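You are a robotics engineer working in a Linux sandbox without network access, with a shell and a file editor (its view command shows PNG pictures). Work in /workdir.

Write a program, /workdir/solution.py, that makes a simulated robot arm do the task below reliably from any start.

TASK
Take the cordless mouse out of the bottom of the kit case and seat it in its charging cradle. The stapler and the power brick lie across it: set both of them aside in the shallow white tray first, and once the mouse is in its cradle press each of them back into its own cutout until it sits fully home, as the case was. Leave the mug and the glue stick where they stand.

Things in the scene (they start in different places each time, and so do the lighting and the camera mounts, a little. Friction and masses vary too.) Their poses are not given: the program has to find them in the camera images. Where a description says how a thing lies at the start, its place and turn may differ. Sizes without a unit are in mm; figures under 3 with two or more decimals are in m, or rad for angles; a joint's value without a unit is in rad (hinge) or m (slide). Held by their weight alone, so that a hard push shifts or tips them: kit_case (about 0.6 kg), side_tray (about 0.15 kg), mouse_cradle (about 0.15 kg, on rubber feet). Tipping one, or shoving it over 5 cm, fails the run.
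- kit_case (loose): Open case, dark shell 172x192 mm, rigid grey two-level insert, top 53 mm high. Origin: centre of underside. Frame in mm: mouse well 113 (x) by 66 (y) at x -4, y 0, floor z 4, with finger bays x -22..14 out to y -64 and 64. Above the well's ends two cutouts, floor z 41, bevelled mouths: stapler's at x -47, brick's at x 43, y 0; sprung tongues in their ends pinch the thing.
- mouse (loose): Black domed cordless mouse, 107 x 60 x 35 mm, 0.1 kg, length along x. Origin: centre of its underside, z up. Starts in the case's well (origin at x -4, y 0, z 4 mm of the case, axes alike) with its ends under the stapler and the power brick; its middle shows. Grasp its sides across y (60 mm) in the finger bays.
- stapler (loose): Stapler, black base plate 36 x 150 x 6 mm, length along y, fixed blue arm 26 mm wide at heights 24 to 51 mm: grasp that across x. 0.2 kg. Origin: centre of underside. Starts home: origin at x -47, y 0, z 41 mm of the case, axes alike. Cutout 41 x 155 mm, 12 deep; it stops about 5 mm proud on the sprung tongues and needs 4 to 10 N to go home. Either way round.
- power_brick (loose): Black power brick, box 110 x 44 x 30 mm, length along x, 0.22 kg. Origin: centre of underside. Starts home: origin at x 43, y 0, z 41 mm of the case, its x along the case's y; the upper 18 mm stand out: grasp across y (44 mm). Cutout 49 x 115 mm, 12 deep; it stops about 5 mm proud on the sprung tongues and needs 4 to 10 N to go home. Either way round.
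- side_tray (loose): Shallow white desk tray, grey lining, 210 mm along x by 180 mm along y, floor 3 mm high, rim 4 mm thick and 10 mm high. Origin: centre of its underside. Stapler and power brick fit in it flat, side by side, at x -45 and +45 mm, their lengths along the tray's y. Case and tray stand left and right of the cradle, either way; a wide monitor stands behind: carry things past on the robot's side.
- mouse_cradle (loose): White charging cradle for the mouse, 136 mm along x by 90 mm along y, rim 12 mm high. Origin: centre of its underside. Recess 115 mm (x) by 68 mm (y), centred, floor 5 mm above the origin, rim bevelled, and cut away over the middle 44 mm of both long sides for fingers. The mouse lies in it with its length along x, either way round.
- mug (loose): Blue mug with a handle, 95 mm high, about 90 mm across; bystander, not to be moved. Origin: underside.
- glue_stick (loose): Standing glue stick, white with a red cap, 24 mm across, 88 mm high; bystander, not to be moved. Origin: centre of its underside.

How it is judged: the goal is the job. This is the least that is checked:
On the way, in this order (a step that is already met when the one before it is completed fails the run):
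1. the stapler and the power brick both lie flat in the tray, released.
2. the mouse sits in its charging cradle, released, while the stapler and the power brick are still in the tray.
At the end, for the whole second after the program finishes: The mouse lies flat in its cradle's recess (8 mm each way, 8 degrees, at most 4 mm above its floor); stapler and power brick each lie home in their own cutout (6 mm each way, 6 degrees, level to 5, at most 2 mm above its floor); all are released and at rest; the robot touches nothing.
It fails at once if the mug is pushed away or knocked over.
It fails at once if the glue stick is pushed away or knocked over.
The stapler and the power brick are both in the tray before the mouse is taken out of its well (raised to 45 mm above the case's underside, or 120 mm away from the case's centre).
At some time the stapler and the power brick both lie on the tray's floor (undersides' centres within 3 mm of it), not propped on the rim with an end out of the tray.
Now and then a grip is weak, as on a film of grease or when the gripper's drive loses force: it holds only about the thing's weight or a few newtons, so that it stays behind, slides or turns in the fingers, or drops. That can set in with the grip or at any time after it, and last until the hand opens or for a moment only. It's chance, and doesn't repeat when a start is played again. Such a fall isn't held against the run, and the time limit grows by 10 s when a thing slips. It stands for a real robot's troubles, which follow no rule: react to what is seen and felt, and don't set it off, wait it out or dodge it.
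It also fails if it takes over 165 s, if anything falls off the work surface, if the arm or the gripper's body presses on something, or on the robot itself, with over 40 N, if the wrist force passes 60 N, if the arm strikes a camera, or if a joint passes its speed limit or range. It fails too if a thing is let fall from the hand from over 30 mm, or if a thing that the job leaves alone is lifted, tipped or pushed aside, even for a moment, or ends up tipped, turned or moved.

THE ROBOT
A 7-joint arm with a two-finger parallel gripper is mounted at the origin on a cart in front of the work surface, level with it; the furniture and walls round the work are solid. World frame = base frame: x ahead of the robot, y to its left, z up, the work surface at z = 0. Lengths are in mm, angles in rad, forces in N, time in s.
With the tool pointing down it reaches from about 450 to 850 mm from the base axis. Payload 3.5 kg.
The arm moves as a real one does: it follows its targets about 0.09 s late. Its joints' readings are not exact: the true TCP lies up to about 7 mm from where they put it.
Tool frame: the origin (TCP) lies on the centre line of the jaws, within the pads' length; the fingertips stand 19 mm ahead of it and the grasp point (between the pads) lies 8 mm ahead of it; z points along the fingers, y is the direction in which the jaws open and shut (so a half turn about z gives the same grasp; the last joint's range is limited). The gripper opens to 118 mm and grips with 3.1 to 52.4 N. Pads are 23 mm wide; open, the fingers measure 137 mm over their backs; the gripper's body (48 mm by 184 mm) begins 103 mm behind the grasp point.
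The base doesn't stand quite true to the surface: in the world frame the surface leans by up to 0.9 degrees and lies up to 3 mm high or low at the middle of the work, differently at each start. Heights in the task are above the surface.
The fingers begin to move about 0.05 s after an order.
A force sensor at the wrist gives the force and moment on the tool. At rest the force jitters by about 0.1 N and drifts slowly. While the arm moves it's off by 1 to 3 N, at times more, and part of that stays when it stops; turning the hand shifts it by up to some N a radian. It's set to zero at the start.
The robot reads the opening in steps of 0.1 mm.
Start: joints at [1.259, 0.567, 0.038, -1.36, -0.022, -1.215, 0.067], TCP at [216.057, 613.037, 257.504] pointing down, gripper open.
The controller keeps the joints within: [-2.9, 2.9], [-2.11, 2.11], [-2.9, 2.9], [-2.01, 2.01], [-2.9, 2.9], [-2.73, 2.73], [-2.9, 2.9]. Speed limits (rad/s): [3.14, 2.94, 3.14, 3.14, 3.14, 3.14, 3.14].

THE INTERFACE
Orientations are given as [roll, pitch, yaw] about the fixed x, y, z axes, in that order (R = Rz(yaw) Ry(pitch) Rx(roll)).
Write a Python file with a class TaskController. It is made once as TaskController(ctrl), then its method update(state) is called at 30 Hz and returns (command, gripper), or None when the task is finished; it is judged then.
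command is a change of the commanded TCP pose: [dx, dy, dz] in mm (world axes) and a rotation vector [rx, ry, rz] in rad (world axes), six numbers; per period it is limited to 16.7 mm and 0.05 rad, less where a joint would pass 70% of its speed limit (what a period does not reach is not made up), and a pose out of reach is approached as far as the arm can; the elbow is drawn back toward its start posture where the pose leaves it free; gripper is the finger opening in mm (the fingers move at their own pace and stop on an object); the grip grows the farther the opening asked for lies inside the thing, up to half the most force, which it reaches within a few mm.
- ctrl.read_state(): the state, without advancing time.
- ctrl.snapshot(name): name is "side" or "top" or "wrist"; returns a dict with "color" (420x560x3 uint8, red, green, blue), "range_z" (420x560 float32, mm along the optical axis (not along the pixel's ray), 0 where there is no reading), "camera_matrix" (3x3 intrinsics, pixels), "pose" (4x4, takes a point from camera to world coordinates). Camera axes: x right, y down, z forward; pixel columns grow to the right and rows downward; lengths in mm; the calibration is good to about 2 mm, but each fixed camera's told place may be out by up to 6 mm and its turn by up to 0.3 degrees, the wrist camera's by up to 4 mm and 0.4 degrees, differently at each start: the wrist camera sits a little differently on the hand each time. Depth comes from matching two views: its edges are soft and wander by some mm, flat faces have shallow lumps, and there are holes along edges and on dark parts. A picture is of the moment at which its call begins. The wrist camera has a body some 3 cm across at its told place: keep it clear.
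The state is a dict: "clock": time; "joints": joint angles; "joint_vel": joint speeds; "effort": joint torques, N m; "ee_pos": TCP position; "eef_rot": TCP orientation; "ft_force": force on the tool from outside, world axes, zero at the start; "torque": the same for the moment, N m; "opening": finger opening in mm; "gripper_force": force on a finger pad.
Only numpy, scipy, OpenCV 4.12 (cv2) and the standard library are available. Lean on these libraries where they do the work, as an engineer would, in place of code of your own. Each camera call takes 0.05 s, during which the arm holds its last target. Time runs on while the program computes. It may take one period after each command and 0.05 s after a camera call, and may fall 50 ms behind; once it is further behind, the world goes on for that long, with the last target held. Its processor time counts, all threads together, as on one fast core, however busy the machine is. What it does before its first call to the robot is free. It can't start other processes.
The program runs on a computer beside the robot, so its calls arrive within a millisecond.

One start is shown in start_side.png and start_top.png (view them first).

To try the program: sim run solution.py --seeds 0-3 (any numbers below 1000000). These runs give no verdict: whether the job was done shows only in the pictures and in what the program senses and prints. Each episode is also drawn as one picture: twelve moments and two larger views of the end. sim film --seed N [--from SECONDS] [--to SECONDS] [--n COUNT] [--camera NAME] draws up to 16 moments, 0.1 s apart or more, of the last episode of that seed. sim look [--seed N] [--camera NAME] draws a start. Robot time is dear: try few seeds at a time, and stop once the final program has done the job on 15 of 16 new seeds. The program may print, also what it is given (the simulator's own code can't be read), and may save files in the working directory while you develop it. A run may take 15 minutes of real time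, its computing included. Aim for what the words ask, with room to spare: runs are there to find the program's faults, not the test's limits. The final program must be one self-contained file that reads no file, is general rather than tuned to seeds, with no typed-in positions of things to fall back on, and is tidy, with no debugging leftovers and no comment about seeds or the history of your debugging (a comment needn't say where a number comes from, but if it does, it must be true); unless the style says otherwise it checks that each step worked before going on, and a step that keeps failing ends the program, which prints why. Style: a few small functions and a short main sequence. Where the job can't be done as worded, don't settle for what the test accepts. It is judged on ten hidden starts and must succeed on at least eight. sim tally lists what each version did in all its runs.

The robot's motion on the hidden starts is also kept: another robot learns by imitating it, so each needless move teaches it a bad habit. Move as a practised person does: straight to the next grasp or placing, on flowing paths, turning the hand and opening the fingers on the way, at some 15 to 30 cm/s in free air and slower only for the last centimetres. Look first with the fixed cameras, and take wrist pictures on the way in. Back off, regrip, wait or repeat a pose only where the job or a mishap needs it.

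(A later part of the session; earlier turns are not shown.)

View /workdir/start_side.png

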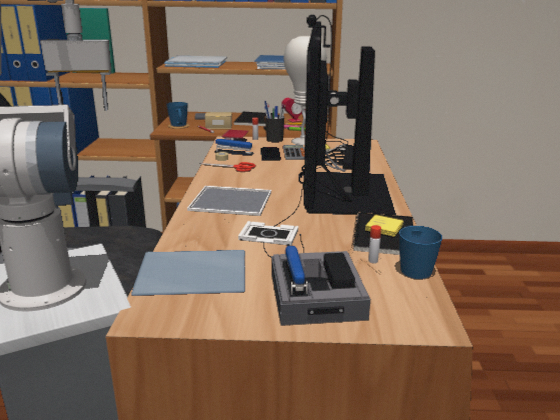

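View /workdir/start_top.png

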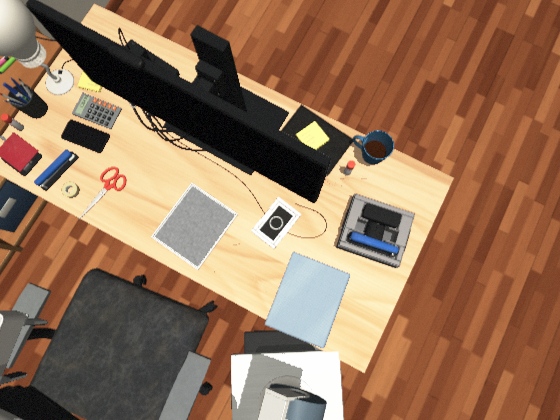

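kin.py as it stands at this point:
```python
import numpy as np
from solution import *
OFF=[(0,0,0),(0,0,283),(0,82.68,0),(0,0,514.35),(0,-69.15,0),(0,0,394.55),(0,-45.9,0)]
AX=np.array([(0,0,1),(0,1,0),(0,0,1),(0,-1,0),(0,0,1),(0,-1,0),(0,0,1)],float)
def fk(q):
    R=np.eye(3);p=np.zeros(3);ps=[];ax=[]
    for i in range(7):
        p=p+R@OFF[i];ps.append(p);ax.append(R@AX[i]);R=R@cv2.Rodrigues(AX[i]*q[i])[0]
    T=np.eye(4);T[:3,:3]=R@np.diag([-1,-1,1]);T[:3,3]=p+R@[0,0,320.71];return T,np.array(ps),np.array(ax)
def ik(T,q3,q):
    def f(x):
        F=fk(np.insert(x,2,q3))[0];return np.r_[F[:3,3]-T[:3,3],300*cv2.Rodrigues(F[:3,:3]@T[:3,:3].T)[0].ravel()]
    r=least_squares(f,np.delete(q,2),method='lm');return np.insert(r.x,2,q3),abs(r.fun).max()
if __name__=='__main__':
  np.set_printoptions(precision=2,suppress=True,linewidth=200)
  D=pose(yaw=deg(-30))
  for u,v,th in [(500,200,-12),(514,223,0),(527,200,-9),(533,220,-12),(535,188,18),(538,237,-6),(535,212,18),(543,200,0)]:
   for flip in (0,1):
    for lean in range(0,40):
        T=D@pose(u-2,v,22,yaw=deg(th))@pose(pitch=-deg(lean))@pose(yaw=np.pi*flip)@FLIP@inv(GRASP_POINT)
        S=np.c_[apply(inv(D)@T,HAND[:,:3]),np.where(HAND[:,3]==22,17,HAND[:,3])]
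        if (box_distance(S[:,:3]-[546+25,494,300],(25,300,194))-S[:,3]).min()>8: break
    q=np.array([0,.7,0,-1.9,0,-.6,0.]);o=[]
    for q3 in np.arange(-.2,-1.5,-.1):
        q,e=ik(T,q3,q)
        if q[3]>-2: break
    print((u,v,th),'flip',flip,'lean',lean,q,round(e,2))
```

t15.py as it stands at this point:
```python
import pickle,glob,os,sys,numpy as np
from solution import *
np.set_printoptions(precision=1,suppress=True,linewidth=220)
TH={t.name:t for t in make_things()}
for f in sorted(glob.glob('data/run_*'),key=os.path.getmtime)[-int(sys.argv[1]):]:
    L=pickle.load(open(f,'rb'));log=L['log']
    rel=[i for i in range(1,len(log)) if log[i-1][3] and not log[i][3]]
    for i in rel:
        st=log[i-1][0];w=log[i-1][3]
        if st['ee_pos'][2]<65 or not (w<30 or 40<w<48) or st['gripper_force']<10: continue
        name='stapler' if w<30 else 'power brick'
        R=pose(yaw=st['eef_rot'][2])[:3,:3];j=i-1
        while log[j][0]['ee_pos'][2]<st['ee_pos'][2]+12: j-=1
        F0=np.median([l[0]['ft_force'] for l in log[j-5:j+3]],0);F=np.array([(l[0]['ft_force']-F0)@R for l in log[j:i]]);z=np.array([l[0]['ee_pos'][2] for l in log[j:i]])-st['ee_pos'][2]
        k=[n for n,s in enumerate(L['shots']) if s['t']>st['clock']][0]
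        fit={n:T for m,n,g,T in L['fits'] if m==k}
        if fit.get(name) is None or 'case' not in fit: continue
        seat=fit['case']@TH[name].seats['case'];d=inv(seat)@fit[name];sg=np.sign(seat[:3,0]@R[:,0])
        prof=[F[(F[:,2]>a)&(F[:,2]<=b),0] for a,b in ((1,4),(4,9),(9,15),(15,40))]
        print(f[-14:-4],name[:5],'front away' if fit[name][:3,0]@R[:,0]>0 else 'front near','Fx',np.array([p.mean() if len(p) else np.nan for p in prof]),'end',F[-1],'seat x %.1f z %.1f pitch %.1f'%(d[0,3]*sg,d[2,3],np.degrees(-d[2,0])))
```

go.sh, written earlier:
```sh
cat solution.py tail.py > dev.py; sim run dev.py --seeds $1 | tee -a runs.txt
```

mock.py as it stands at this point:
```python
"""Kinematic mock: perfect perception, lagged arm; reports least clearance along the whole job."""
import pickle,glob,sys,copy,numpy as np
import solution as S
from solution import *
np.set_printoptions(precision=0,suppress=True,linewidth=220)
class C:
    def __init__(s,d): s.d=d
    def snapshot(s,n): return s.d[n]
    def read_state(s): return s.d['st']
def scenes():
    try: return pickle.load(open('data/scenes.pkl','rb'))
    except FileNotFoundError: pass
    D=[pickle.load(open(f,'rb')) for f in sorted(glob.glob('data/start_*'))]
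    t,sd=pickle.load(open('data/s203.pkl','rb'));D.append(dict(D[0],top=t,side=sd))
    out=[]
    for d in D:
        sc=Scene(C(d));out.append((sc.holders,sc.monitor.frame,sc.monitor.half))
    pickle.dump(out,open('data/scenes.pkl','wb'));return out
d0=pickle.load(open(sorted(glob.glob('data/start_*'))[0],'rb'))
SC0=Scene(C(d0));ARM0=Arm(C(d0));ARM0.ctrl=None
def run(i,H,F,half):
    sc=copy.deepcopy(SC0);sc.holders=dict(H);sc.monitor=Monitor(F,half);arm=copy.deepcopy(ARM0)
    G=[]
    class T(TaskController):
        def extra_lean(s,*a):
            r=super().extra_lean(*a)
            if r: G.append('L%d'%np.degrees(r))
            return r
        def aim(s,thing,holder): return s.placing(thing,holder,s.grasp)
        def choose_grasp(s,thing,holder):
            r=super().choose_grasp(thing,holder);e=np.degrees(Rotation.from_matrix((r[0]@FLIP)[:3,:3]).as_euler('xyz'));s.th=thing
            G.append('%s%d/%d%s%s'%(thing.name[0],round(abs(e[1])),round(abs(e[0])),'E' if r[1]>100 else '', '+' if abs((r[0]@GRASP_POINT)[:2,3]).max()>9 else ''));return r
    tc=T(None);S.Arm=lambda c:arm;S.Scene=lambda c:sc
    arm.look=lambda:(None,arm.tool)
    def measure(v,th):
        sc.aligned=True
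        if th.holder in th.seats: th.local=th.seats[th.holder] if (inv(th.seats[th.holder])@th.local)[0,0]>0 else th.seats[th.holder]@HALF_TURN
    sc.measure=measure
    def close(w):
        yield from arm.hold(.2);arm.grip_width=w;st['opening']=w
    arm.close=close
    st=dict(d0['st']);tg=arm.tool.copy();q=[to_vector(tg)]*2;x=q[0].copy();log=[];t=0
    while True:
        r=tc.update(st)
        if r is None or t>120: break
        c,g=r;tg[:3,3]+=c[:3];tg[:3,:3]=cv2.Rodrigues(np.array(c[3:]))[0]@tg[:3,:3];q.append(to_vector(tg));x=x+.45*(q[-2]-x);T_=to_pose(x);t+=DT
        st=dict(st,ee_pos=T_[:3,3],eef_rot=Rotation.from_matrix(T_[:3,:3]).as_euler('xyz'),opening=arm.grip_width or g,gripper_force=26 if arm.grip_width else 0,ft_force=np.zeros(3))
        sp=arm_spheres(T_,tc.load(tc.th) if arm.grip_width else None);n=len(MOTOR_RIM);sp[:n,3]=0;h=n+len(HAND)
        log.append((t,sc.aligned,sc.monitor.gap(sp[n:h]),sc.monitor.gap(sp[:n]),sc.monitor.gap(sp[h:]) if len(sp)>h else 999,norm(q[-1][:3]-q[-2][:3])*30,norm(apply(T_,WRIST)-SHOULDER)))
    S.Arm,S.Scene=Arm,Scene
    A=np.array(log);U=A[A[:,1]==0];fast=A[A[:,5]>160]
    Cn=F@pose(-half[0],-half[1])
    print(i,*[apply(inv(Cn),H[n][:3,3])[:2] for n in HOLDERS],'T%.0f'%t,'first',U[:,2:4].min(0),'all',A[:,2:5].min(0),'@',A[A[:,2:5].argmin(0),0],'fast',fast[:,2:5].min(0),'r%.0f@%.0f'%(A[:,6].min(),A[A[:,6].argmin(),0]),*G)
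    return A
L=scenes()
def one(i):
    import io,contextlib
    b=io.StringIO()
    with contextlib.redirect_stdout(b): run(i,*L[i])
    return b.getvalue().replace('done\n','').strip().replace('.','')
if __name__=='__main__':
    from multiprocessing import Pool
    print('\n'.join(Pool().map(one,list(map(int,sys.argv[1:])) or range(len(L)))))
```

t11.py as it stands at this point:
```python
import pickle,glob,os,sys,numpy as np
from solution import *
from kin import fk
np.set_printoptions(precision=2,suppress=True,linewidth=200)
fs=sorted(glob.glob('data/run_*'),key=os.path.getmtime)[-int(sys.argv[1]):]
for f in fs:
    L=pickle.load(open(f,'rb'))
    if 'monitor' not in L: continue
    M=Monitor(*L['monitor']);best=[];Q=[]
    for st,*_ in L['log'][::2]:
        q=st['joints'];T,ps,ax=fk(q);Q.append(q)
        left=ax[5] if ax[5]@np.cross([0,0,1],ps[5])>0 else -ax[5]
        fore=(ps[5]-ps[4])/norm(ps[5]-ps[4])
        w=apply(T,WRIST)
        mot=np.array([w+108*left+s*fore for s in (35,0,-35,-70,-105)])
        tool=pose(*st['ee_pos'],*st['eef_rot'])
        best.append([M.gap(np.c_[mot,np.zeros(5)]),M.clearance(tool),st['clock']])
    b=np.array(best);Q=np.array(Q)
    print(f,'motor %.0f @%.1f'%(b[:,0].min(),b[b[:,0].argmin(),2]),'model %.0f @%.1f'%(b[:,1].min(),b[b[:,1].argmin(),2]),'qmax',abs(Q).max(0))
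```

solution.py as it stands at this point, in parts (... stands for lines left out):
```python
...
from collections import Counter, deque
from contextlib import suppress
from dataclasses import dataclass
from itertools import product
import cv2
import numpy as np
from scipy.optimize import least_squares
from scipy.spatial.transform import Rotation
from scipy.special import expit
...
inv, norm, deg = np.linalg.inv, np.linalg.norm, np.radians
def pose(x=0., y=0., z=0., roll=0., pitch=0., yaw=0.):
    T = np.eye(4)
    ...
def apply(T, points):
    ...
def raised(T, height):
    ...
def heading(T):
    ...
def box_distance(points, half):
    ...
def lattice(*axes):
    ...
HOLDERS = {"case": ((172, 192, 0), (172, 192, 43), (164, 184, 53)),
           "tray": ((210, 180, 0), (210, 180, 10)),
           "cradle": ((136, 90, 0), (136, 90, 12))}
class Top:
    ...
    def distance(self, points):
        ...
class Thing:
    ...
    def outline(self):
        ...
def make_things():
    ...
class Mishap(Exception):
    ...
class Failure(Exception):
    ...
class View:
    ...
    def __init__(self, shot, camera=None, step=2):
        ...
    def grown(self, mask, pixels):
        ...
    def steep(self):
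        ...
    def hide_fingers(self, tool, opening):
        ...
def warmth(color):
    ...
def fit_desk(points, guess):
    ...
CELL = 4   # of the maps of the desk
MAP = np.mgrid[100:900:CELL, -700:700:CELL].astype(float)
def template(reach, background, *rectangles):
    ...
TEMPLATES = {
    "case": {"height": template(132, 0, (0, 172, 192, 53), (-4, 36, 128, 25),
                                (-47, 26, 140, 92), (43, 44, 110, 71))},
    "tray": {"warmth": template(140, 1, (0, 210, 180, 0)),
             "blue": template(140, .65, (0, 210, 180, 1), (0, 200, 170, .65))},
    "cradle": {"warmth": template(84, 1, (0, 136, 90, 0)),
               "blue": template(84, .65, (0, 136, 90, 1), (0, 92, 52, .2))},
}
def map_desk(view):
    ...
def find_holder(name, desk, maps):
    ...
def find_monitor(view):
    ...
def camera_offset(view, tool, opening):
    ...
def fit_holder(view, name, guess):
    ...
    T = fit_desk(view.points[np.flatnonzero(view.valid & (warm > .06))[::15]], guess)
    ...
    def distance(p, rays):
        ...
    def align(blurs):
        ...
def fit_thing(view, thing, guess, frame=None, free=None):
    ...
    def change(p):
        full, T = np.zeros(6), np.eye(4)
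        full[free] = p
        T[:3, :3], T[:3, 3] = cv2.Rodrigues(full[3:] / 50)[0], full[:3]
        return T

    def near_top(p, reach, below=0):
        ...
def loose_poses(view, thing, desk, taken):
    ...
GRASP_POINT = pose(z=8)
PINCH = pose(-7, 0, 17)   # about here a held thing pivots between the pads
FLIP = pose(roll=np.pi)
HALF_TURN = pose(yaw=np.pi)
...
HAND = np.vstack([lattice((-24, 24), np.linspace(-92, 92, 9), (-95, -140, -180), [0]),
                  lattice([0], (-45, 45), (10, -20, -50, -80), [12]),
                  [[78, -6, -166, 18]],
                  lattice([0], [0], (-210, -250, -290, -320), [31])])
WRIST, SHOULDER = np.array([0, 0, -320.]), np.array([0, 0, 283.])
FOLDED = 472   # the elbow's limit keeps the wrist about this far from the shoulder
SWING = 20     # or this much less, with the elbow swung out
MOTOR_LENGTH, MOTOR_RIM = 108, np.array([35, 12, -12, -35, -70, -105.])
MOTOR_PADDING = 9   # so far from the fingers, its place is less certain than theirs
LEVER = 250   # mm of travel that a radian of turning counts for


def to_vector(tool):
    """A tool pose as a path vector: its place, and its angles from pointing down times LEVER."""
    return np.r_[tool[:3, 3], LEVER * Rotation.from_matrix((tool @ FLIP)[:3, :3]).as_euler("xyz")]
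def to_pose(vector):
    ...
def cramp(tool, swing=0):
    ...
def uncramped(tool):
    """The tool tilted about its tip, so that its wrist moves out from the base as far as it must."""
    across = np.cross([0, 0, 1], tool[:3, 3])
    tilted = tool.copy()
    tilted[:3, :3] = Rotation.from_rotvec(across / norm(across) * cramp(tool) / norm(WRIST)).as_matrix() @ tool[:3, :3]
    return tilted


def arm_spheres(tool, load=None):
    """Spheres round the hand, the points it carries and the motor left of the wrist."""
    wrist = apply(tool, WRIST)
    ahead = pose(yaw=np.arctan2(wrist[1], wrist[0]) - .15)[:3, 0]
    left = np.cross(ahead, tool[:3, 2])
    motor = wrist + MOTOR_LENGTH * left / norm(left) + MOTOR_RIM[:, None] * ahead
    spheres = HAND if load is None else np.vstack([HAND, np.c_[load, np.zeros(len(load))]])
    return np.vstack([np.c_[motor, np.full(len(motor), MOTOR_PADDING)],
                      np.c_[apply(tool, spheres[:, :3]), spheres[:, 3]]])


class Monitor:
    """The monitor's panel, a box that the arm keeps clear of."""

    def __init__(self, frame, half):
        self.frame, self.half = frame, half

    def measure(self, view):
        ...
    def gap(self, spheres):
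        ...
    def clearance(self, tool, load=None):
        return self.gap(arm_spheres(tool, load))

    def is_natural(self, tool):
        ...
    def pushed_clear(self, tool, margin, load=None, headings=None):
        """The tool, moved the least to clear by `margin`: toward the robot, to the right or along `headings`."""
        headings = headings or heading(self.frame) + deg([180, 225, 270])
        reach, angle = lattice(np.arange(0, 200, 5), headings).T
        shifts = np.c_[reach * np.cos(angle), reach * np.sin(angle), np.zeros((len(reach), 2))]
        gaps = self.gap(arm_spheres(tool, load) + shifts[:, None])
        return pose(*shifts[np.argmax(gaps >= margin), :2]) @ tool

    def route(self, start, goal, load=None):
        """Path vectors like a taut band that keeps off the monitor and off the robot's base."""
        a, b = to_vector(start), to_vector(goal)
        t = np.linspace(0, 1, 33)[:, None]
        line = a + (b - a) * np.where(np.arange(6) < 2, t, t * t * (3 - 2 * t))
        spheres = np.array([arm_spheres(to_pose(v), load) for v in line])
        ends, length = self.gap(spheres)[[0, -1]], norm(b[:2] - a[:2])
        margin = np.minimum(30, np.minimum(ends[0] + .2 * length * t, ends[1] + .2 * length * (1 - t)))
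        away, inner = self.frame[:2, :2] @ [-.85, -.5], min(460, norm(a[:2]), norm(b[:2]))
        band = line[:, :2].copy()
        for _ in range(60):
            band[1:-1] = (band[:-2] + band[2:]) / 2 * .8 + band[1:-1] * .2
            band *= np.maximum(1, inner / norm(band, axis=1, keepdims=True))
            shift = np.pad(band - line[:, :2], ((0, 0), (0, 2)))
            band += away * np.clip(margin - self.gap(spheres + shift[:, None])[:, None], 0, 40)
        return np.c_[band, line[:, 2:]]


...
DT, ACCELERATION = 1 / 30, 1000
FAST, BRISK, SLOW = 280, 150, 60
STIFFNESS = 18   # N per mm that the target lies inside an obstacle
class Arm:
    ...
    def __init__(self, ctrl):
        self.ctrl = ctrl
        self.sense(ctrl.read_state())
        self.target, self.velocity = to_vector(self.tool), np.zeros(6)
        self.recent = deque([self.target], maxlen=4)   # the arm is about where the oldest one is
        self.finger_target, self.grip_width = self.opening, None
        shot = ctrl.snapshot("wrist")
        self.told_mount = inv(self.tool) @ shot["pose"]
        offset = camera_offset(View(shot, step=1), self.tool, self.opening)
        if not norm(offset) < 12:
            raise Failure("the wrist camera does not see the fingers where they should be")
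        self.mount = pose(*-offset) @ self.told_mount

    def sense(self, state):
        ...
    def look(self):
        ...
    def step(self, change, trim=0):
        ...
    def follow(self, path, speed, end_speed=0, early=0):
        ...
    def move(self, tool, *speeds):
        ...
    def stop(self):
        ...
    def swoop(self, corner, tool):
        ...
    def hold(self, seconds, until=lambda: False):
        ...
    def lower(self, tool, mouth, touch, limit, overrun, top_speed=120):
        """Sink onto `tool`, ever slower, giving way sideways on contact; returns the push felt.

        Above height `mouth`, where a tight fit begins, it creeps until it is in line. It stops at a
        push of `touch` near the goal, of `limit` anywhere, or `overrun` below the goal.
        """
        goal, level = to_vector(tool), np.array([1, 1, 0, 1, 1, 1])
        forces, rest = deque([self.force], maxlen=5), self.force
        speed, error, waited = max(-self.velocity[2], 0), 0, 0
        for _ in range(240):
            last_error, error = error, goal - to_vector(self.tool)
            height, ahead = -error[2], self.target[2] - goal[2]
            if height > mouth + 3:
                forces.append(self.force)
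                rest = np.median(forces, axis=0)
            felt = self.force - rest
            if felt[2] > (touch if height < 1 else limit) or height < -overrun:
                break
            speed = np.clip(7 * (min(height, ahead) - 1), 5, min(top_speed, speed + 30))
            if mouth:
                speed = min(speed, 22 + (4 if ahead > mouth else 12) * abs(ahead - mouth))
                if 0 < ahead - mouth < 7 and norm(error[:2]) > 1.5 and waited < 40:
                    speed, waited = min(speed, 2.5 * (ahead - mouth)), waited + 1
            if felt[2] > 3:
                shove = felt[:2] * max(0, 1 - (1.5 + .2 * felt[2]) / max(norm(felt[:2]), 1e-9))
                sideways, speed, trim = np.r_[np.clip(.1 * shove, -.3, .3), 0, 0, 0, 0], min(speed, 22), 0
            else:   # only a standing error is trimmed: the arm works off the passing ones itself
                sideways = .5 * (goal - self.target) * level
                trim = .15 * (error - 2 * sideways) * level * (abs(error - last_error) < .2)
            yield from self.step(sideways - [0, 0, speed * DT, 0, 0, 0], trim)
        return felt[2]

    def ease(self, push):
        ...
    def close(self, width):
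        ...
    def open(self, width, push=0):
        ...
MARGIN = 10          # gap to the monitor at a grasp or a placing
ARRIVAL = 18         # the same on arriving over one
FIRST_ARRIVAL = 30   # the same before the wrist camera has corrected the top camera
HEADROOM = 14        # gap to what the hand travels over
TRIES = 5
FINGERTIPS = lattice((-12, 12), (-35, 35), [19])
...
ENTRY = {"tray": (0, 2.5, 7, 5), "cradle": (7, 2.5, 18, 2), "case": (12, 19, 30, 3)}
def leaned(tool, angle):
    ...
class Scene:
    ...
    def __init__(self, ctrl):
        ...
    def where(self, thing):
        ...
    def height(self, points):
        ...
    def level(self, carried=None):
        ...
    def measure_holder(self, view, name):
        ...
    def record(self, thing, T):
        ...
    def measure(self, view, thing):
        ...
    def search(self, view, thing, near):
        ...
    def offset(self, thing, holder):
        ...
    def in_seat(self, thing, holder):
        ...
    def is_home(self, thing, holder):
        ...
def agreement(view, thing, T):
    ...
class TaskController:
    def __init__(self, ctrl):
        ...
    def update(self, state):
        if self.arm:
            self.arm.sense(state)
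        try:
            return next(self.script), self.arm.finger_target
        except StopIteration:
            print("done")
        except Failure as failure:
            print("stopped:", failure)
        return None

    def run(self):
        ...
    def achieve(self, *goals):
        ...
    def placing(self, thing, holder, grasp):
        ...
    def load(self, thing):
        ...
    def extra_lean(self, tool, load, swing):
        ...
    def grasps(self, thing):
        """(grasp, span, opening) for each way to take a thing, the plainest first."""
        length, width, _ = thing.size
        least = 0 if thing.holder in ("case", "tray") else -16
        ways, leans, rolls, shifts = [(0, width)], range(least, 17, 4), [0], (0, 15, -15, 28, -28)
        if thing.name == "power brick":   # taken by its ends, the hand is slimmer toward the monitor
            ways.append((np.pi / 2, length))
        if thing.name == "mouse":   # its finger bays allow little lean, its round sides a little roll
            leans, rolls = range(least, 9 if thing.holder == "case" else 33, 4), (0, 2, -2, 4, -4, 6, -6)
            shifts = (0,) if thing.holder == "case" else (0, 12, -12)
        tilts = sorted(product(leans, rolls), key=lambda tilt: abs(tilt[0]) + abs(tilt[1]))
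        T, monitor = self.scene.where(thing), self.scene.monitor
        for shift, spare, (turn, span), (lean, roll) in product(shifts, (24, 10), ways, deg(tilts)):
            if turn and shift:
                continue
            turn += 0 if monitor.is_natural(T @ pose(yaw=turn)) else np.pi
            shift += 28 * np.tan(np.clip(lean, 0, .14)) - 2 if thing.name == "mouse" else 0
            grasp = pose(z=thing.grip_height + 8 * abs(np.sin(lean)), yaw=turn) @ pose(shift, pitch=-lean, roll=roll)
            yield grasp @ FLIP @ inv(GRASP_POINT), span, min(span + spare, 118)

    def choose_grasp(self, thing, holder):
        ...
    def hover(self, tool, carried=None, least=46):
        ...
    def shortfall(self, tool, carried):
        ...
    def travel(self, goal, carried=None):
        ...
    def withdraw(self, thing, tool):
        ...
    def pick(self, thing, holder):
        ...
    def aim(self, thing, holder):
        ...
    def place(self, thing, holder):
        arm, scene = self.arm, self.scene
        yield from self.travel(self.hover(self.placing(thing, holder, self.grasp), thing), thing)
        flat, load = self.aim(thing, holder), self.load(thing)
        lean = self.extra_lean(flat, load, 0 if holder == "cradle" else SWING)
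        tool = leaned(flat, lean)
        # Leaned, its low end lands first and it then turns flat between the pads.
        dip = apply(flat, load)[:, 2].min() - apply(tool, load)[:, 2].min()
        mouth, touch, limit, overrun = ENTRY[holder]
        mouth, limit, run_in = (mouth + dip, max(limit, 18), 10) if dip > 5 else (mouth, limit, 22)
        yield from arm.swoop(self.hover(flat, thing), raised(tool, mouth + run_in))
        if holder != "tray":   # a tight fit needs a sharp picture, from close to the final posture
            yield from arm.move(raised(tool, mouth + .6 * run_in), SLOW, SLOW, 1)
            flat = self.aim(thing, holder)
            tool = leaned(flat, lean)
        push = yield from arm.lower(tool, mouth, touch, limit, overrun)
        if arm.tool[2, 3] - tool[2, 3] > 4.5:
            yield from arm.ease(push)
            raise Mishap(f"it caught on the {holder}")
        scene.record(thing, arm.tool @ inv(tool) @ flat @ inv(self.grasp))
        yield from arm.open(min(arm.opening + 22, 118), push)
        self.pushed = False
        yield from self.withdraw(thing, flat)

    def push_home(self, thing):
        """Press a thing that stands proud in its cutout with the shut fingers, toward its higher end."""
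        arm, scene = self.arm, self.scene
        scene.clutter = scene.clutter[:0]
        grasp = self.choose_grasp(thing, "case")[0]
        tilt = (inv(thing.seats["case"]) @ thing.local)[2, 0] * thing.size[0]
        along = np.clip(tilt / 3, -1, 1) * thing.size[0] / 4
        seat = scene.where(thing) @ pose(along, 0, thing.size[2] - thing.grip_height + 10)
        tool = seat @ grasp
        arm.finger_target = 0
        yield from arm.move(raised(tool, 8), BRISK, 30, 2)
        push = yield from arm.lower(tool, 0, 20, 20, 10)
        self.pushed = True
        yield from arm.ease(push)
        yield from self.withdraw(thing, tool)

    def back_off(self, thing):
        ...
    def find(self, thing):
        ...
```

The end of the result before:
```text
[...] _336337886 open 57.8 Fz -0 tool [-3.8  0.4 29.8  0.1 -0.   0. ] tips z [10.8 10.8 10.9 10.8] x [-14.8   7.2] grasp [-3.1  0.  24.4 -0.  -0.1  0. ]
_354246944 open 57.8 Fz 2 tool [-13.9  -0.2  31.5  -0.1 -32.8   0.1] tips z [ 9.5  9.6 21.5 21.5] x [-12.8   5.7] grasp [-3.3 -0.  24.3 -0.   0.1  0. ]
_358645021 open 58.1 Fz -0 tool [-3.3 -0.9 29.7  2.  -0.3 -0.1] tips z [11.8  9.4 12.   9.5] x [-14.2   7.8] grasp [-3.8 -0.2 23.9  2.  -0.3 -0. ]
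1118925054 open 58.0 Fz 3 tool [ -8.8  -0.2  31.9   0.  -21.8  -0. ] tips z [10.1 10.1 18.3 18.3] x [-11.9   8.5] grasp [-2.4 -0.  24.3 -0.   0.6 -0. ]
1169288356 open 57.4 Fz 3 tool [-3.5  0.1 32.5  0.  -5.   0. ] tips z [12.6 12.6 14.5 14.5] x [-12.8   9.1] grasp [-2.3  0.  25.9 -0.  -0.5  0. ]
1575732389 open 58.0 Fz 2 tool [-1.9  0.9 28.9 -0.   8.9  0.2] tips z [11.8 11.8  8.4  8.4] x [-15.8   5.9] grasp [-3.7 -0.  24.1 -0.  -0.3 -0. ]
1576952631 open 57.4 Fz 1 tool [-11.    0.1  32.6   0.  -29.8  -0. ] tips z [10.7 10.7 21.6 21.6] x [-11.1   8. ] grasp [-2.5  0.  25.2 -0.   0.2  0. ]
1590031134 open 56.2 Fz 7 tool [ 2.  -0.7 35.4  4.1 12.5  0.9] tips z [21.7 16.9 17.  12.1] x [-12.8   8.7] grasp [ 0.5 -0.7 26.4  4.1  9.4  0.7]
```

```bash
cd /workdir && cat > t18.py <<'E'
import pickle,glob,os,sys,numpy as np
from solution import *
from kin import fk
np.set_printoptions(precision=2,suppress=True,linewidth=200)
P=[]
for f in sorted(glob.glob('data/start_*')):
    d=pickle.load(open(f,'rb'));T,ps,ax=fk(d['st']['joints'])
    left=ax[5] if ax[5]@np.cross([0,0,1],ps[5])>0 else -ax[5];fore=(ps[5]-ps[4])/norm(ps[5]-ps[4]);w=apply(T,WRIST)
    for c in ('top','side'):
        v=View(d[c],step=1);p=v.points[v.valid&~v.grown(v.steep(),0)]-w if 0 else v.points[v.valid]-w
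        q=np.c_[p@fore,p@left,p@np.cross(fore,left)];P.append(q[(abs(q[:,1])<170)&(abs(q[:,2])<70)&(q[:,0]<80)&(q[:,0]>-300)])
print([len(p) for p in P[:4]]);P=np.vstack(P)
for s in range(-280,70,20):
    Q=P[abs(P[:,0]-s)<10]
    if len(Q)>20: print(s,len(Q),np.percentile(Q[:,1],[2,10,90,97,99.5]).round())
R=[]
for f in sorted(glob.glob('data/run_*'),key=os.path.getmtime)[-12:]:
    for st,*_ in pickle.load(open(f,'rb'))['log'][::10]:
        q=st['joints'];T,ps,ax=fk(q);fore=ps[5]-ps[4];w=apply(T,WRIST)
        if T[2,2]<-.99: R.append([q[2],np.arctan2(fore[1],fore[0])-np.arctan2(w[1],w[0]),np.degrees(np.arcsin(fore[2]/norm(fore)))])
R=np.array(R)
for a in np.arange(-1,.2,.1):
    Q=R[abs(R[:,0]-a)<.05]
    if len(Q): print('%.1f'%a,len(Q),np.percentile(Q[:,1],[5,50,95]),np.percentile(Q[:,2],[5,95]))
E
python3 t18.py
```

```text
[588, 742, 67, 66]
-280 1744 [22. 25. 33. 38. 46.]
-260 4497 [ 8. 12. 31. 34. 44.]
-240 2684 [ 4.  7. 28. 35. 46.]
-220 420 [ 5.  7. 37. 43. 50.]
-200 92 [ 9. 12. 30. 35. 40.]
-180 22 [14. 17. 32. 35. 36.]
-80 49 [41. 43. 60. 65. 68.]
-60 129 [39. 42. 63. 68. 75.]
-40 367 [  0.  32.  88.  98. 101.]
-20 1881 [ -5.   3.  98. 105. 110.]
0 3716 [-14.  -7.  63.  99. 112.]
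20 1885 [-18. -12.  62. 101. 117.]
40 656 [-18. -13.  79. 113. 121.]
60 263 [-17. -12.  42. 105. 122.]
-1.0 1 [-0.8 -0.8 -0.8] [-34.82 -34.82]
-0.9 4 [-0.73 -0.73 -0.69] [-38.3  -36.26]
-0.8 2 [-0.62 -0.6  -0.57] [-39.88 -35.91]
-0.7 3 [-0.54 -0.51 -0.5 ] [-47.62 -38.  ]
-0.6 4 [-0.46 -0.41 -0.39] [-45.49 -41.02]
-0.5 43 [-0.4  -0.31 -0.27] [-51.18 -36.42]
-0.4 79 [-0.38 -0.25 -0.18] [-55.86 -37.95]
-0.3 261 [-0.22 -0.15 -0.1 ] [-56.03 -40.4 ]
-0.2 459 [-0.16 -0.09 -0.04] [-55.59 -38.49]
-0.1 366 [-0.06 -0.01  0.02] [-50.95 -35.61]
-0.0 144 [0.02 0.04 0.08] [-50.81 -20.45]
0.1 36 [0.09 0.12 0.13] [-50.18 -34.75]
```

```bash
cd /workdir && cp solution.py sol_v11.py && python3 - <<'E'
s=open('solution.py').read()
def rep(a,b,n=1):
    global s
    assert s.count(a)==n,(a,s.count(a))
    s=s.replace(a,b)
i=s.index("def arm_spheres");j=s.index("class Monitor:")
s=s[:i]+'''def arm_spheres(tool, load, elbow):
    """Spheres round the hand, the points it carries, and the wrist's motor for an elbow at rest or swung out."""
    wrist, motor = apply(tool, WRIST), []
    for swing in (-.05, min(-.25, .8 * elbow + .05)):
        angle = np.arctan2(wrist[1], wrist[0]) + swing
        ahead = np.array([np.cos(angle), np.sin(angle), 0])
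        left = np.array([ahead[1] * tool[2, 2], -ahead[0] * tool[2, 2], ahead[0] * tool[1, 2] - ahead[1] * tool[0, 2]])
        motor.extend(wrist + MOTOR @ [ahead, left / norm(left)])
    spheres = HAND if load is None else np.vstack([HAND, np.c_[load, np.zeros(len(load))]])
    return np.vstack([np.c_[motor, np.full(len(motor), MOTOR_PADDING)],
                      np.c_[apply(tool, spheres[:, :3]), spheres[:, 3]]])


'''.replace('''np.array([ahead[1] * tool[2, 2], -ahead[0] * tool[2, 2], ahead[0] * tool[1, 2] - ahead[1] * tool[0, 2]])''','np.cross(ahead, tool[:3, 2])')+s[j:]
rep("MOTOR_LENGTH, MOTOR_RIM = 108, np.array([35, 12, -12, -35, -70, -105.])\n","# The left outline of the wrist's motor and the forearm: (ahead, left) of the wrist.\nMOTOR = np.array([[35, 108], [12, 108], [-12, 108], [-35, 108], [-70, 80], [-105, 70]])\n")
rep('''        self.frame, self.half = frame, half
''','''        self.frame, self.half = frame, half
        self.elbow = 0   # the arm's third joint, as it stands now
''')
rep("arm_spheres(tool, load))","arm_spheres(tool, load, self.elbow))")
rep("arm_spheres(tool, load) + shifts","arm_spheres(tool, load, self.elbow) + shifts")
rep("arm_spheres(to_pose(v), load)","arm_spheres(to_pose(v), load, self.elbow)")
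rep('''            self.arm.sense(state)
''','''            self.arm.sense(state)
            self.scene.monitor.elbow = state["joints"][2]
''')
rep('''        tool = seat @ grasp
        arm.finger_target = 0
''','''        tool = leaned(seat @ grasp, self.extra_lean(seat @ grasp, None, SWING))
        arm.finger_target = 0
''')
rep("tool[2, 3] > 4.5:","tool[2, 3] > 6:")
rep('''                shove = felt[:2] * max(0, 1 - (1.5 + .2 * felt[2]) / max(norm(felt[:2]), 1e-9))
                sideways, speed, trim = np.r_[np.clip(.1 * shove, -.3, .3), 0, 0, 0, 0], min(speed, 22), 0
''','''                shove = felt[:2] + .15 * felt[2] * goal[:2] / norm(goal[:2])   # pressing, the arm skids outward
                shove *= max(0, 1 - (1 + .1 * felt[2]) / max(norm(shove), 1e-9))
                sideways, speed, trim = np.r_[np.clip(.12 * shove, -.3, .3), 0, 0, 0, 0], min(speed, 22), 0
''')
open('solution.py','w').write(s)
m=open('mock.py').read()
m=m.replace("sp=arm_spheres(T_,tc.load(tc.th) if arm.grip_width else None);n=len(MOTOR_RIM)","q3=min(q3+(-.12-q3)*DT/3,-.2-(492-norm(apply(T_,WRIST)-SHOULDER))*.009);st['joints']=[0,0,q3]\n        sp=arm_spheres(T_,tc.load(tc.th) if arm.grip_width else None,q3);n=2*len(MOTOR)").replace("log=[];t=0","log=[];t=0;q3=0")
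open('mock.py','w').write(m)
E
export OMP_NUM_THREADS=1 OPENBLAS_NUM_THREADS=1; python3 mock.py;  python3 - <<'E'
import time,pickle
from solution import *
H,F,h=pickle.load(open('data/scenes.pkl','rb'))[40];M=Monitor(F,h)
a=H['tray']@pose(z=120,yaw=1.57)@FLIP;b=H['case']@pose(-47,-30,z=140,yaw=1.57)@FLIP;load=make_things()[0].outline()
for _ in range(3):
    t=time.process_time();M.route(a,b,load);t1=time.process_time();M.clearance(b,load);print(t1-t,time.process_time()-t1)
E
```

```text
0 [  53 -216] [-215  341] [-206  159] T46 first [31 33] all [24 28 56] @ [16 15 25] fast [24 28 56] r480@26 s0/0 p0/0 m0/0 p0/0 s0/0
1 [-142  265] [  -6 -128] [-99  74] T39 first [121 261] all [12 20 32] @ [22 26 27] fast [14 20 32] r453@13 s0/0 p12/0E m0/0 L3 p12/0E s0/0
2 [  53 -210] [-175  275] [-183   86] T44 first [34 32] all [24 28 59] @ [32 14 25] fast [24 28 59] r477@25 s0/0 p0/0 m0/0 L-1 p0/0 s0/0
3 [  64 -127] [-231  357] [-80  79] T46 first [27 31] all [14 26 43] @ [26 38 44] fast [19 26 43] r473@21 s4/0 p0/0 m0/2 L7 p0/0 s4/0
4 [-131  242] [  35 -209] [-33  27] T42 first [118 254] all [ 9 33  8] @ [23 14 23] fast [15 33 42] r448@24 s0/0 p8/0E m0/0 L21 p8/0E s0/0
5 [  12 -191] [-163  322] [-76  88] T44 first [25 33] all [10 28 38] @ [25 36 25] fast [14 28 55] r476@20 s0/0 p0/0 m0/0 L9 p0/0 s0/0
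6 [  -2 -183] [-198  261] [-90  73] T42 first [27 38] all [10 29 44] @ [24 14 24] fast [23 29 51] r483@19 s0/0 p0/0 m0/0 L4 p0/0 s0/0
7 [-126  234] [ 103 -180] [-17  14] T43 first [113 249] all [11 29 17] @ [24 30 23] fast [15 29 42] r437@25 s0/0 p8/0E m0/0 L25 p8/0E s0/0
8 [  80 -195] [-212  385] [-121  173] T48 first [28 27] all [23 26 57] @ [35 35 26] fast [23 26 57] r482@22 s0/0 p0/0 m0/0 p0/0 s0/0
9 [-257  227] [ 107 -174] [-159   46] T42 first [239 395] all [24 28 82] @ [30 30  5] fast [24 28 82] r474@24 s0/0 p0/0 m0/0 p0/0 s0/0
10 [  36 -201] [-229  234] [-115   46] T43 first [25 34] all [20 28 53] @ [25 35 24] fast [22 28 53] r482@20 s0/0 p0/0 m0/0 p0/0 s0/0
11 [-243  329] [  36 -182] [-145  106] T43 first [232 397] all [20 27 77] @ [30 17 30] fast [20 27 77] r463@26 s0/0 p0/0 m0/0 p0/0 s0/0
12 [-169  361] [  65 -229] [-141  119] T44 first [156 313] all [22 27 78] @ [14 31 31] fast [22 27 78] r474@27 s0/0 p0/0 m0/0 p0/0 s0/0
13 [-200  165] [  31 -156] [-12  25] T39 first [188 336] all [11 28 22] @ [22 12 21] fast [16 28 67] r451@23 s0/0 p0/0 m0/0 L27 p0/0 s0/0
14 [  59 -103] [-185  384] [-144  113] T45 first [25 28] all [19 27 17] @ [23 14  5] fast [20 27 17] r470@25 s8/0 p4/0 m0/6 p4/0 s8/0
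15 [-199  205] [  -4 -231] [-50  -0] T40 first [183 328] all [ 9 33 20] @ [22 12 22] fast [16 33 70] r465@23 s0/0 p0/0 m0/0 L16 p0/0 s0/0
16 [-228  221] [  83 -205] [-3 -9] T43 first [212 364] all [10 27 10] @ [25 17 23] fast [19 27 69] r402@25 s0/0 p0/0 m0/0 L28 p0/0 s0/0
17 [-189  193] [  64 -180] [-7 31] T41 first [176 323] all [12 28 10] @ [23 30 22] fast [17 28 68] r435@24 s0/0 p0/0 m0/0 L28 p0/0 s0/0
18 [-182  355] [  90 -227] [-144  155] T44 first [167 324] all [22 26 74] @ [31 19 40] fast [22 26 74] r475@10 s0/0 p0/0 m0/0 p0/0 s0/0
19 [-181  297] [  53 -193] [-81  72] T43 first [170 322] all [12 27 48] @ [25 17 23] fast [15 27 75] r472@26 s0/0 p0/0 m0/0 L7 p0/0 s0/0
20 [-117  225] [ 111 -199] [-26  41] T43 first [109 247] all [10 29 23] @ [26 39 23] fast [12 29 34] r447@14 s0/0 p12/0E m0/0 L22 p12/0E s0/0
21 [  27 -140] [-152  392] [-217   76] T45 first [34 29] all [23 25 48] @ [ 6 23 43] fast [23 26 49] r473@25 s4/0 p0/0 m0/0 L-6 p0/0 s4/0
22 [-236  325] [  94 -186] [-92 146] T44 first [222 383] all [13 29 54] @ [24 18 24] fast [15 29 79] r480@27 s0/0 p0/0 m0/0 L4 p0/0 s0/0
23 [  54 -160] [-205  372] [-230  120] T47 first [29 29] all [22 26 55] @ [15 15 25] fast [22 26 55] r471@26 s0/0 p0/0 m0/0 L-7 p0/0 s0/0
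24 [-126  304] [  27 -205] [ 6 18] T44 first [115 258] all [10 32 14] @ [27 28 24] fast [12 32 43] r396@26 s0/0 p8/0E m0/0 L31 p8/0E s0/0
25 [-231  263] [  48 -165] [ 0 18] T43 first [217 373] all [10 28  4] @ [26 17 23] fast [13 28 81] r417@25 s0/0 p0/0 m0/0 L31 p0/0 s0/0
26 [-252  279] [  17 -164] [-69  27] T41 first [240 400] all [13 28 46] @ [24 13 22] fast [15 28 70] r466@24 s0/0 p0/0 m0/0 L10 p0/0 s0/0
27 [  73 -164] [-152  207] [-89  35] T43 first [25 25] all [12 25 46] @ [24  3 24] fast [22 25 56] r480@19 s0/0 p0/0 m0/0 L6 p0/0 s0/0
28 [  19 -206] [-150  341] [-137  123] T45 first [28 37] all [21 29 56] @ [11 37 25] fast [21 29 56] r471@25 s0/0 p0/0 m0/0 p0/0 s0/0
29 [ -10 -188] [-196  242] [-186   51] T41 first [27 42] all [23 29 68] @ [30 30 23] fast [23 29 68] r469@23 s0/0 p0/0 m0/0 L-6 p0/0 s0/0
30 [   0 -151] [-175  368] [-150   54] T44 first [23 34] all [21 27 61] @ [14 32 24] fast [21 27 61] r464@24 s0/0 p0/0 m0/0 L-3 p0/0 s0/0
31 [-245  345] [  69 -211] [-148  111] T44 first [235 399] all [23 28 67] @ [ 9 18 39] fast [23 28 67] r476@27 s0/0 p0/0 m0/0 p0/0 s0/0
32 [-217  394] [  15 -229] [-21  31] T46 first [206 369] all [10 30 21] @ [26 32 25] fast [15 30 72] r437@27 s0/0 p0/0 m0/0 L24 p0/0 s0/0
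33 [-154  298] [  74 -230] [-47  -9] T44 first [141 287] all [11 27  9] @ [26 18 24] fast [14 27 67] r453@26 s0/0 p0/0 m0/0 L18 p0/0 s0/0
34 [-135  258] [  28 -133] [-0 33] T42 first [118 256] all [11 21 10] @ [26 28 22] fast [13 23 57] r411@25 s0/0 p4/0E m0/0 L31 p4/0E s0/0
35 [  -4 -106] [-183  410] [-189  179] T44 first [25 41] all [20 19 39] @ [22 23 33] fast [21 19 39] r472@24 s4/0 p8/0 m0/4 p8/0 s4/0
36 [  73 -183] [-155  365] [-207   64] T47 first [25 29] all [20 26 66] @ [34 38 26] fast [20 26 66] r472@29 s0/0 p0/0 m0/0 L-9 p0/0 s0/0
37 [-151  218] [  53 -173] [-40  14] T41 first [140 281] all [12 27 21] @ [24 17 22] fast [15 27 67] r457@24 s0/0 p0/0 m0/0 L19 p0/0 s0/0
38 [  46 -130] [-175  392] [-87  73] T46 first [25 30] all [13 20 50] @ [26 23 26] fast [16 20 56] r473@25 s0/0 p4/0 m0/0 L4 p4/0 s0/0
39 [-127  266] [  14 -174] [-104   59] T40 first [118 259] all [11 32 43] @ [22 14 28] fast [13 32 43] r465@13 s0/0 p8/0E m0/0 p8/0E s0/0
40 [  48 -106] [-208  272] [-228   76] T43 first [27 28] all [22 25 21] @ [21 34 40] fast [23 25 26] r469@26 s8/0 p4/0 m0/6 L-13 p4/0 s8/0
0.024501137000000006 0.0004857499999999515
0.023464712 0.0004989380000000043
0.02509022500000002 0.00038210500000002146
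```

```bash
cd /workdir && python3 - <<'E'
s=open('solution.py').read()
def rep(a,b,n=1):
    global s
    assert s.count(a)==n,(a,s.count(a))
    s=s.replace(a,b)
rep("tool[2, 3] > 6:","tool[2, 3] > 9:")
rep("scene.record(thing, arm.tool @ inv(tool) @ flat @ inv(self.grasp))","scene.record(thing, flat @ inv(self.grasp))")
rep("MOTOR_PADDING = 9 ","MOTOR_PADDING = 7 ")
rep("(0, 2, -2, 4, -4, 6, -6)","range(-6, 7)")
open('solution.py','w').write(s)
s=open('t11.py').read()
s=s.replace("mot=np.array([w+108*left+s*fore for s in (35,0,-35,-70,-105)])","h=np.cross(left,[0,0,1]);h/=norm(h);mot=w+MOTOR@[h,left];M.elbow=q[2]").replace("np.zeros(5)","np.zeros(6)")
open('t11.py','w').write(s)
E
export OMP_NUM_THREADS=1 OPENBLAS_NUM_THREADS=1; python3 mock.py 3 14 21 35 38 40 1 34; sh go.sh 203,26,104 | grep -v "^    [0-9.]* \(#\)"; python3 t11.py 3; python3 t15.py 3
```

```text
3 [  64 -127] [-231  357] [-80  79] T46 first [27 29] all [13 18 41] @ [26 23 44] fast [18 18 41] r472@21 s4/0 p0/0 m0/0 L7 p0/0 s4/0
14 [  59 -103] [-185  384] [-144  113] T45 first [25 27] all [15 18 17] @ [23 23  5] fast [16 19 17] r471@3 s8/0 p4/0 m0/4 p4/0 s8/0
21 [  27 -140] [-152  392] [-217   76] T45 first [33 27] all [23 25 47] @ [15 23 43] fast [23 25 47] r473@25 s4/0 p0/0 m0/0 L-6 p0/0 s4/0
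35 [  -4 -106] [-183  410] [-189  179] T44 first [25 40] all [20 19 37] @ [22 23 33] fast [21 19 37] r472@24 s4/0 p8/0 m0/4 p8/0 s4/0
38 [  46 -130] [-175  392] [-87  73] T46 first [25 26] all [13 20 50] @ [26 23 25] fast [16 20 56] r473@25 s0/0 p4/0 m0/0 L4 p4/0 s0/0
40 [  48 -106] [-208  272] [-228   76] T43 first [27 26] all [19 18 20] @ [21 21 40] fast [20 18 25] r470@40 s8/0 p4/0 m0/4 L-13 p4/0 s8/0
1 [-142  265] [  -6 -128] [-99  74] T39 first [121 261] all [12 20 33] @ [22 26 27] fast [14 20 33] r454@13 s0/0 p12/0E m0/0 L3 p12/0E s0/0
34 [-135  258] [  28 -133] [-0 33] T42 first [118 256] all [11 21 10] @ [26 27 22] fast [13 23 57] r411@25 s0/0 p4/0E m0/0 L31 p4/0E s0/0
seed 203: ran (45.01 s, 0.19 s of it while the program computed)
  peaks (forces smoothed over 0.04 s; joint_speed as a share of its limit): {'wrist_N': 27.78, 'joint_speed': 0.33}
  printed:
    0.0 GRASP stapler -> tray [-0. -8.  0.] 24
    4.7 lower lat 0.0 err [0.6 0.3 1.8] lean 8 F [ 0.3  0.5 -0.4] 0.8s grip 48.0 0 q36 [-21. -71.]
    8.8 lower lat 0.5 err [ 0.2  0.3 -0.5] lean 8 F [-1.3 -1.3  3.6] 1.1s grip 23.4 26 q36 [-21. -50.]
    9.5 GRASP power brick -> tray [-0. -4. -0.] 44
    12.7 lower lat 0.0 err [-0.1  0.6  1.6] lean 4 F [ 0.5 -0.1  0.3] 0.6s grip 68.0 0 q36 [-18. -84.]
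    16.7 lower lat 0.5 err [-0.4  0.2 -0.3] lean 4 F [-0.6  0.3  9.6] 0.9s grip 43.8 26 q36 [-15. -64.]
    17.2 GRASP mouse -> cradle [4. 0. 0.] 58
    21.9 lower lat 1.3 err [-0.2 -0.4  1.5] lean 4 F [-0.1  1.1 -0.7] 1.3s grip 82.1 0 q36 [-23. -67.]
    26.0 lower lat 1.4 err [1.  0.9 1. ] lean 12 F [-0.1 -1.8 17.3] 1.4s grip 57.7 28 q36 [-22. -69.]
    26.7 GRASP power brick -> case [-0. -4. -0.] 44
    29.5 lower lat 0.0 err [-1.8 -1.9  1.6] lean 4 F [-1.  -1.1 -0.5] 0.7s grip 68.0 0 q36 [  2. -62.]
    34.2 lower lat 1.1 err [-0.5 -0.1 -0.6] lean 4 F [-0.4  4.4 26.8] 1.4s grip 43.8 26 q36 [ -8. -81.]
    34.7 GRASP stapler -> case [-0. -8.  0.] 24
    38.1 lower lat 0.0 err [-0.7  0.2  1.6] lean 8 F [ 0.2 -1.2 -0.7] 0.8s grip 48.0 0 q36 [-17. -50.]
    42.8 lower lat 0.8 err [-0.2  0.  -0.6] lean 8 F [ 0.2  2.8 21.1] 1.5s grip 23.4 26 q36 [-20. -70.]
    done
    weak [] [] gaps [375.   83.4  83.4  83.4  83.4  83.3]
    data/run_1950305076.pkl
seed 26: ran (44.93 s, 0.34 s of it while the program computed)
  peaks (forces smoothed over 0.04 s; joint_speed as a share of its limit): {'wrist_N': 25.25, 'joint_speed': 0.43}
  printed:
    0.0 GRASP stapler -> tray [-0.  0.  0.] 24
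    3.4 lower lat 0.0 err [0.2 0.4 1.6] lean 0 F [-0.3 -0.3  1.4] 0.9s grip 48.0 0 q36 [-10. -71.]
    7.7 lower lat 0.2 err [-0.   0.1  0. ] lean 0 F [0.8 0.7 6.4] 1.0s grip 23.4 26 q36 [-15. -62.]
    8.3 GRASP power brick -> tray [-0.  0.  0.] 44
    11.1 lower lat 0.0 err [-0.3  0.   1.6] lean 0 F [ 0.6 -0.2 -0.9] 0.6s grip 68.0 0 q36 [-20. -77.]
    15.2 lower lat 0.4 err [-0.   0.4  0.1] lean 1 F [0.2 1.5 8.1] 1.0s grip 43.8 26 q36 [ -9. -74.]
    15.7 GRASP mouse -> cradle [-0.  0.  0.] 58
    20.2 lower lat 2.0 err [ 0.  -0.5  1.3] lean 0 F [ 0.3 -0.7  0.7] 1.3s grip 82.1 0 q36 [-33. -68.]
    25.0 lower lat 4.9 err [2.  1.  1.2] lean 28 F [-4.1 -0.2 19.4] 1.6s grip 57.8 26 q36 [-40.   0.]
    26.4 GRASP power brick -> case [-0.  0.  0.] 44
    29.6 lower lat 0.0 err [ 0.6 -0.4  1.5] lean 0 F [-0.4  0.7 -0.4] 0.7s grip 68.0 0 q36 [-15. -76.]
    34.3 lower lat 1.1 err [-1.  -0.1  0.1] lean 0 F [-4.9  3.2 25.2] 1.4s grip 43.8 26 q36 [-16. -77.]
    34.8 GRASP stapler -> case [-0.  0.  0.] 24
    37.9 lower lat 0.0 err [0.2 0.3 1.7] lean 0 F [-0.5  1.6  0.3] 0.8s grip 48.0 0 q36 [-17. -62.]
    42.7 lower lat 1.0 err [-0.2 -0.2  0.1] lean 0 F [-3.3  2.4 19.9] 1.5s grip 23.6 26 q36 [-22. -72.]
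    done
    weak [] [] gaps [525.   83.4  83.4  83.4  83.4  83.4]
    data/run_1955578632.pkl
seed 104: ran (45.44 s, 0.26 s of it while the program computed)
  peaks (forces smoothed over 0.04 s; joint_speed as a share of its limit): {'wrist_N': 20.29, 'joint_speed': 0.34}
  printed:
    0.0 GRASP stapler -> tray [-0.  0.  0.] 24
    4.8 lower lat 0.0 err [0.2 0.3 1.7] lean 0 F [-0.1 -0.2  0.8] 0.9s grip 48.0 0 q36 [-23. -64.]
    9.0 lower lat 0.5 err [-0.3  0.  -0.1] lean 1 F [-1.   1.1  7.6] 0.9s grip 23.4 26 q36 [ -9. -82.]
    9.6 GRASP power brick -> tray [-0.  0.  0.] 44
    13.0 lower lat 0.0 err [0.2 0.3 1.7] lean 0 F [-0.2  0.3  0.4] 0.7s grip 68.0 0 q36 [-13. -74.]
    17.3 lower lat 0.6 err [-0.4 -0.   0.1] lean 0 F [ 1.1 -0.   4.6] 1.0s grip 43.8 26 q36 [ -5. -90.]
    17.9 GRASP mouse -> cradle [-0.  0.  0.] 58
    22.2 lower lat 1.6 err [0.  0.  1.6] lean 0 F [-0.6  0.1  0.4] 1.4s grip 82.1 0 q36 [-35. -61.]
    25.7 lower lat 0.7 err [-0.5 -0.5  0.4] lean 0 F [-0.8  0.8  5.4] 0.9s grip 57.4 26 q36 [-29. -67.]
    26.3 GRASP power brick -> case [-0.  0.  0.] 44
    29.2 lower lat 0.0 err [ 0.1 -0.4  1.7] lean 1 F [-1.5 -1.2  0.2] 0.7s grip 68.0 0 q36 [ 15. -88.]
    34.2 lower lat 0.7 err [-0.3  0.3 -0.2] lean 0 F [-0.   5.1 20.9] 1.5s grip 43.8 26 q36 [-11. -72.]
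    34.7 GRASP stapler -> case [-0.  0.  0.] 24
    38.2 lower lat 0.0 err [-0.2 -0.3  1.5] lean 1 F [ 1.  -1.7  0.6] 0.8s grip 48.0 0 q36 [ -9. -82.]
    43.2 lower lat 0.5 err [-0.   0.1 -0.1] lean 0 F [ 2.5  3.6 19.9] 1.6s grip 23.3 26 q36 [-23. -62.]
    done
    weak [] [] gaps [441.7  83.4  83.4  83.4  83.4  83.4]
    data/run_1948177886.pkl
seed 26 drawn, picture: /workdir/pics/film_103_26.png
seed 104 drawn, picture: /workdir/pics/film_103_104.png
seed 203 drawn, picture: /workdir/pics/film_103_203.png
3 run
data/run_1948177886.pkl motor 18 @13.5 model 10 @12.6 qmax [1.26 0.89 0.46 1.99 0.42 1.22 1.74]
data/run_1950305076.pkl motor 13 @20.6 model 6 @20.6 qmax [1.26 0.77 0.54 1.99 0.55 1.22 1.59]
data/run_1955578632.pkl motor 30 @27.3 model 0 @24.4 qmax [1.26 0.82 0.77 2.   1.07 1.22 1.8 ]
1948177886 power front away Fx [-1.3 -1.3 -0.6  0.2] end [ 0.2  4.7 17.4] seat x -0.5 z -0.1 pitch 0.0
1948177886 stapl front away Fx [-2.  -1.2 -1.7 -0.5] end [ 1.2  2.4 16.6] seat x 0.1 z -0.1 pitch -0.0
1950305076 power front away Fx [-1.7 -1.8 -0.2  0.1] end [ 0.1  1.6 17.9] seat x -0.3 z -0.2 pitch -0.1
1950305076 stapl front away Fx [-2.  -0.6 -0.7 -0.4] end [ 0.4  1.6 16.4] seat x -0.2 z -0.4 pitch 0.0
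1955578632 power front away Fx [-2.  -2.4  nan -3.1] end [-3.1  0.9 16.9] seat x -0.0 z 0.2 pitch 0.0
1955578632 stapl front away Fx [-1.7 -1.8 -2.5  nan] end [-2.1  1.2 13.7] seat x -0.0 z 0.2 pitch 0.0
```

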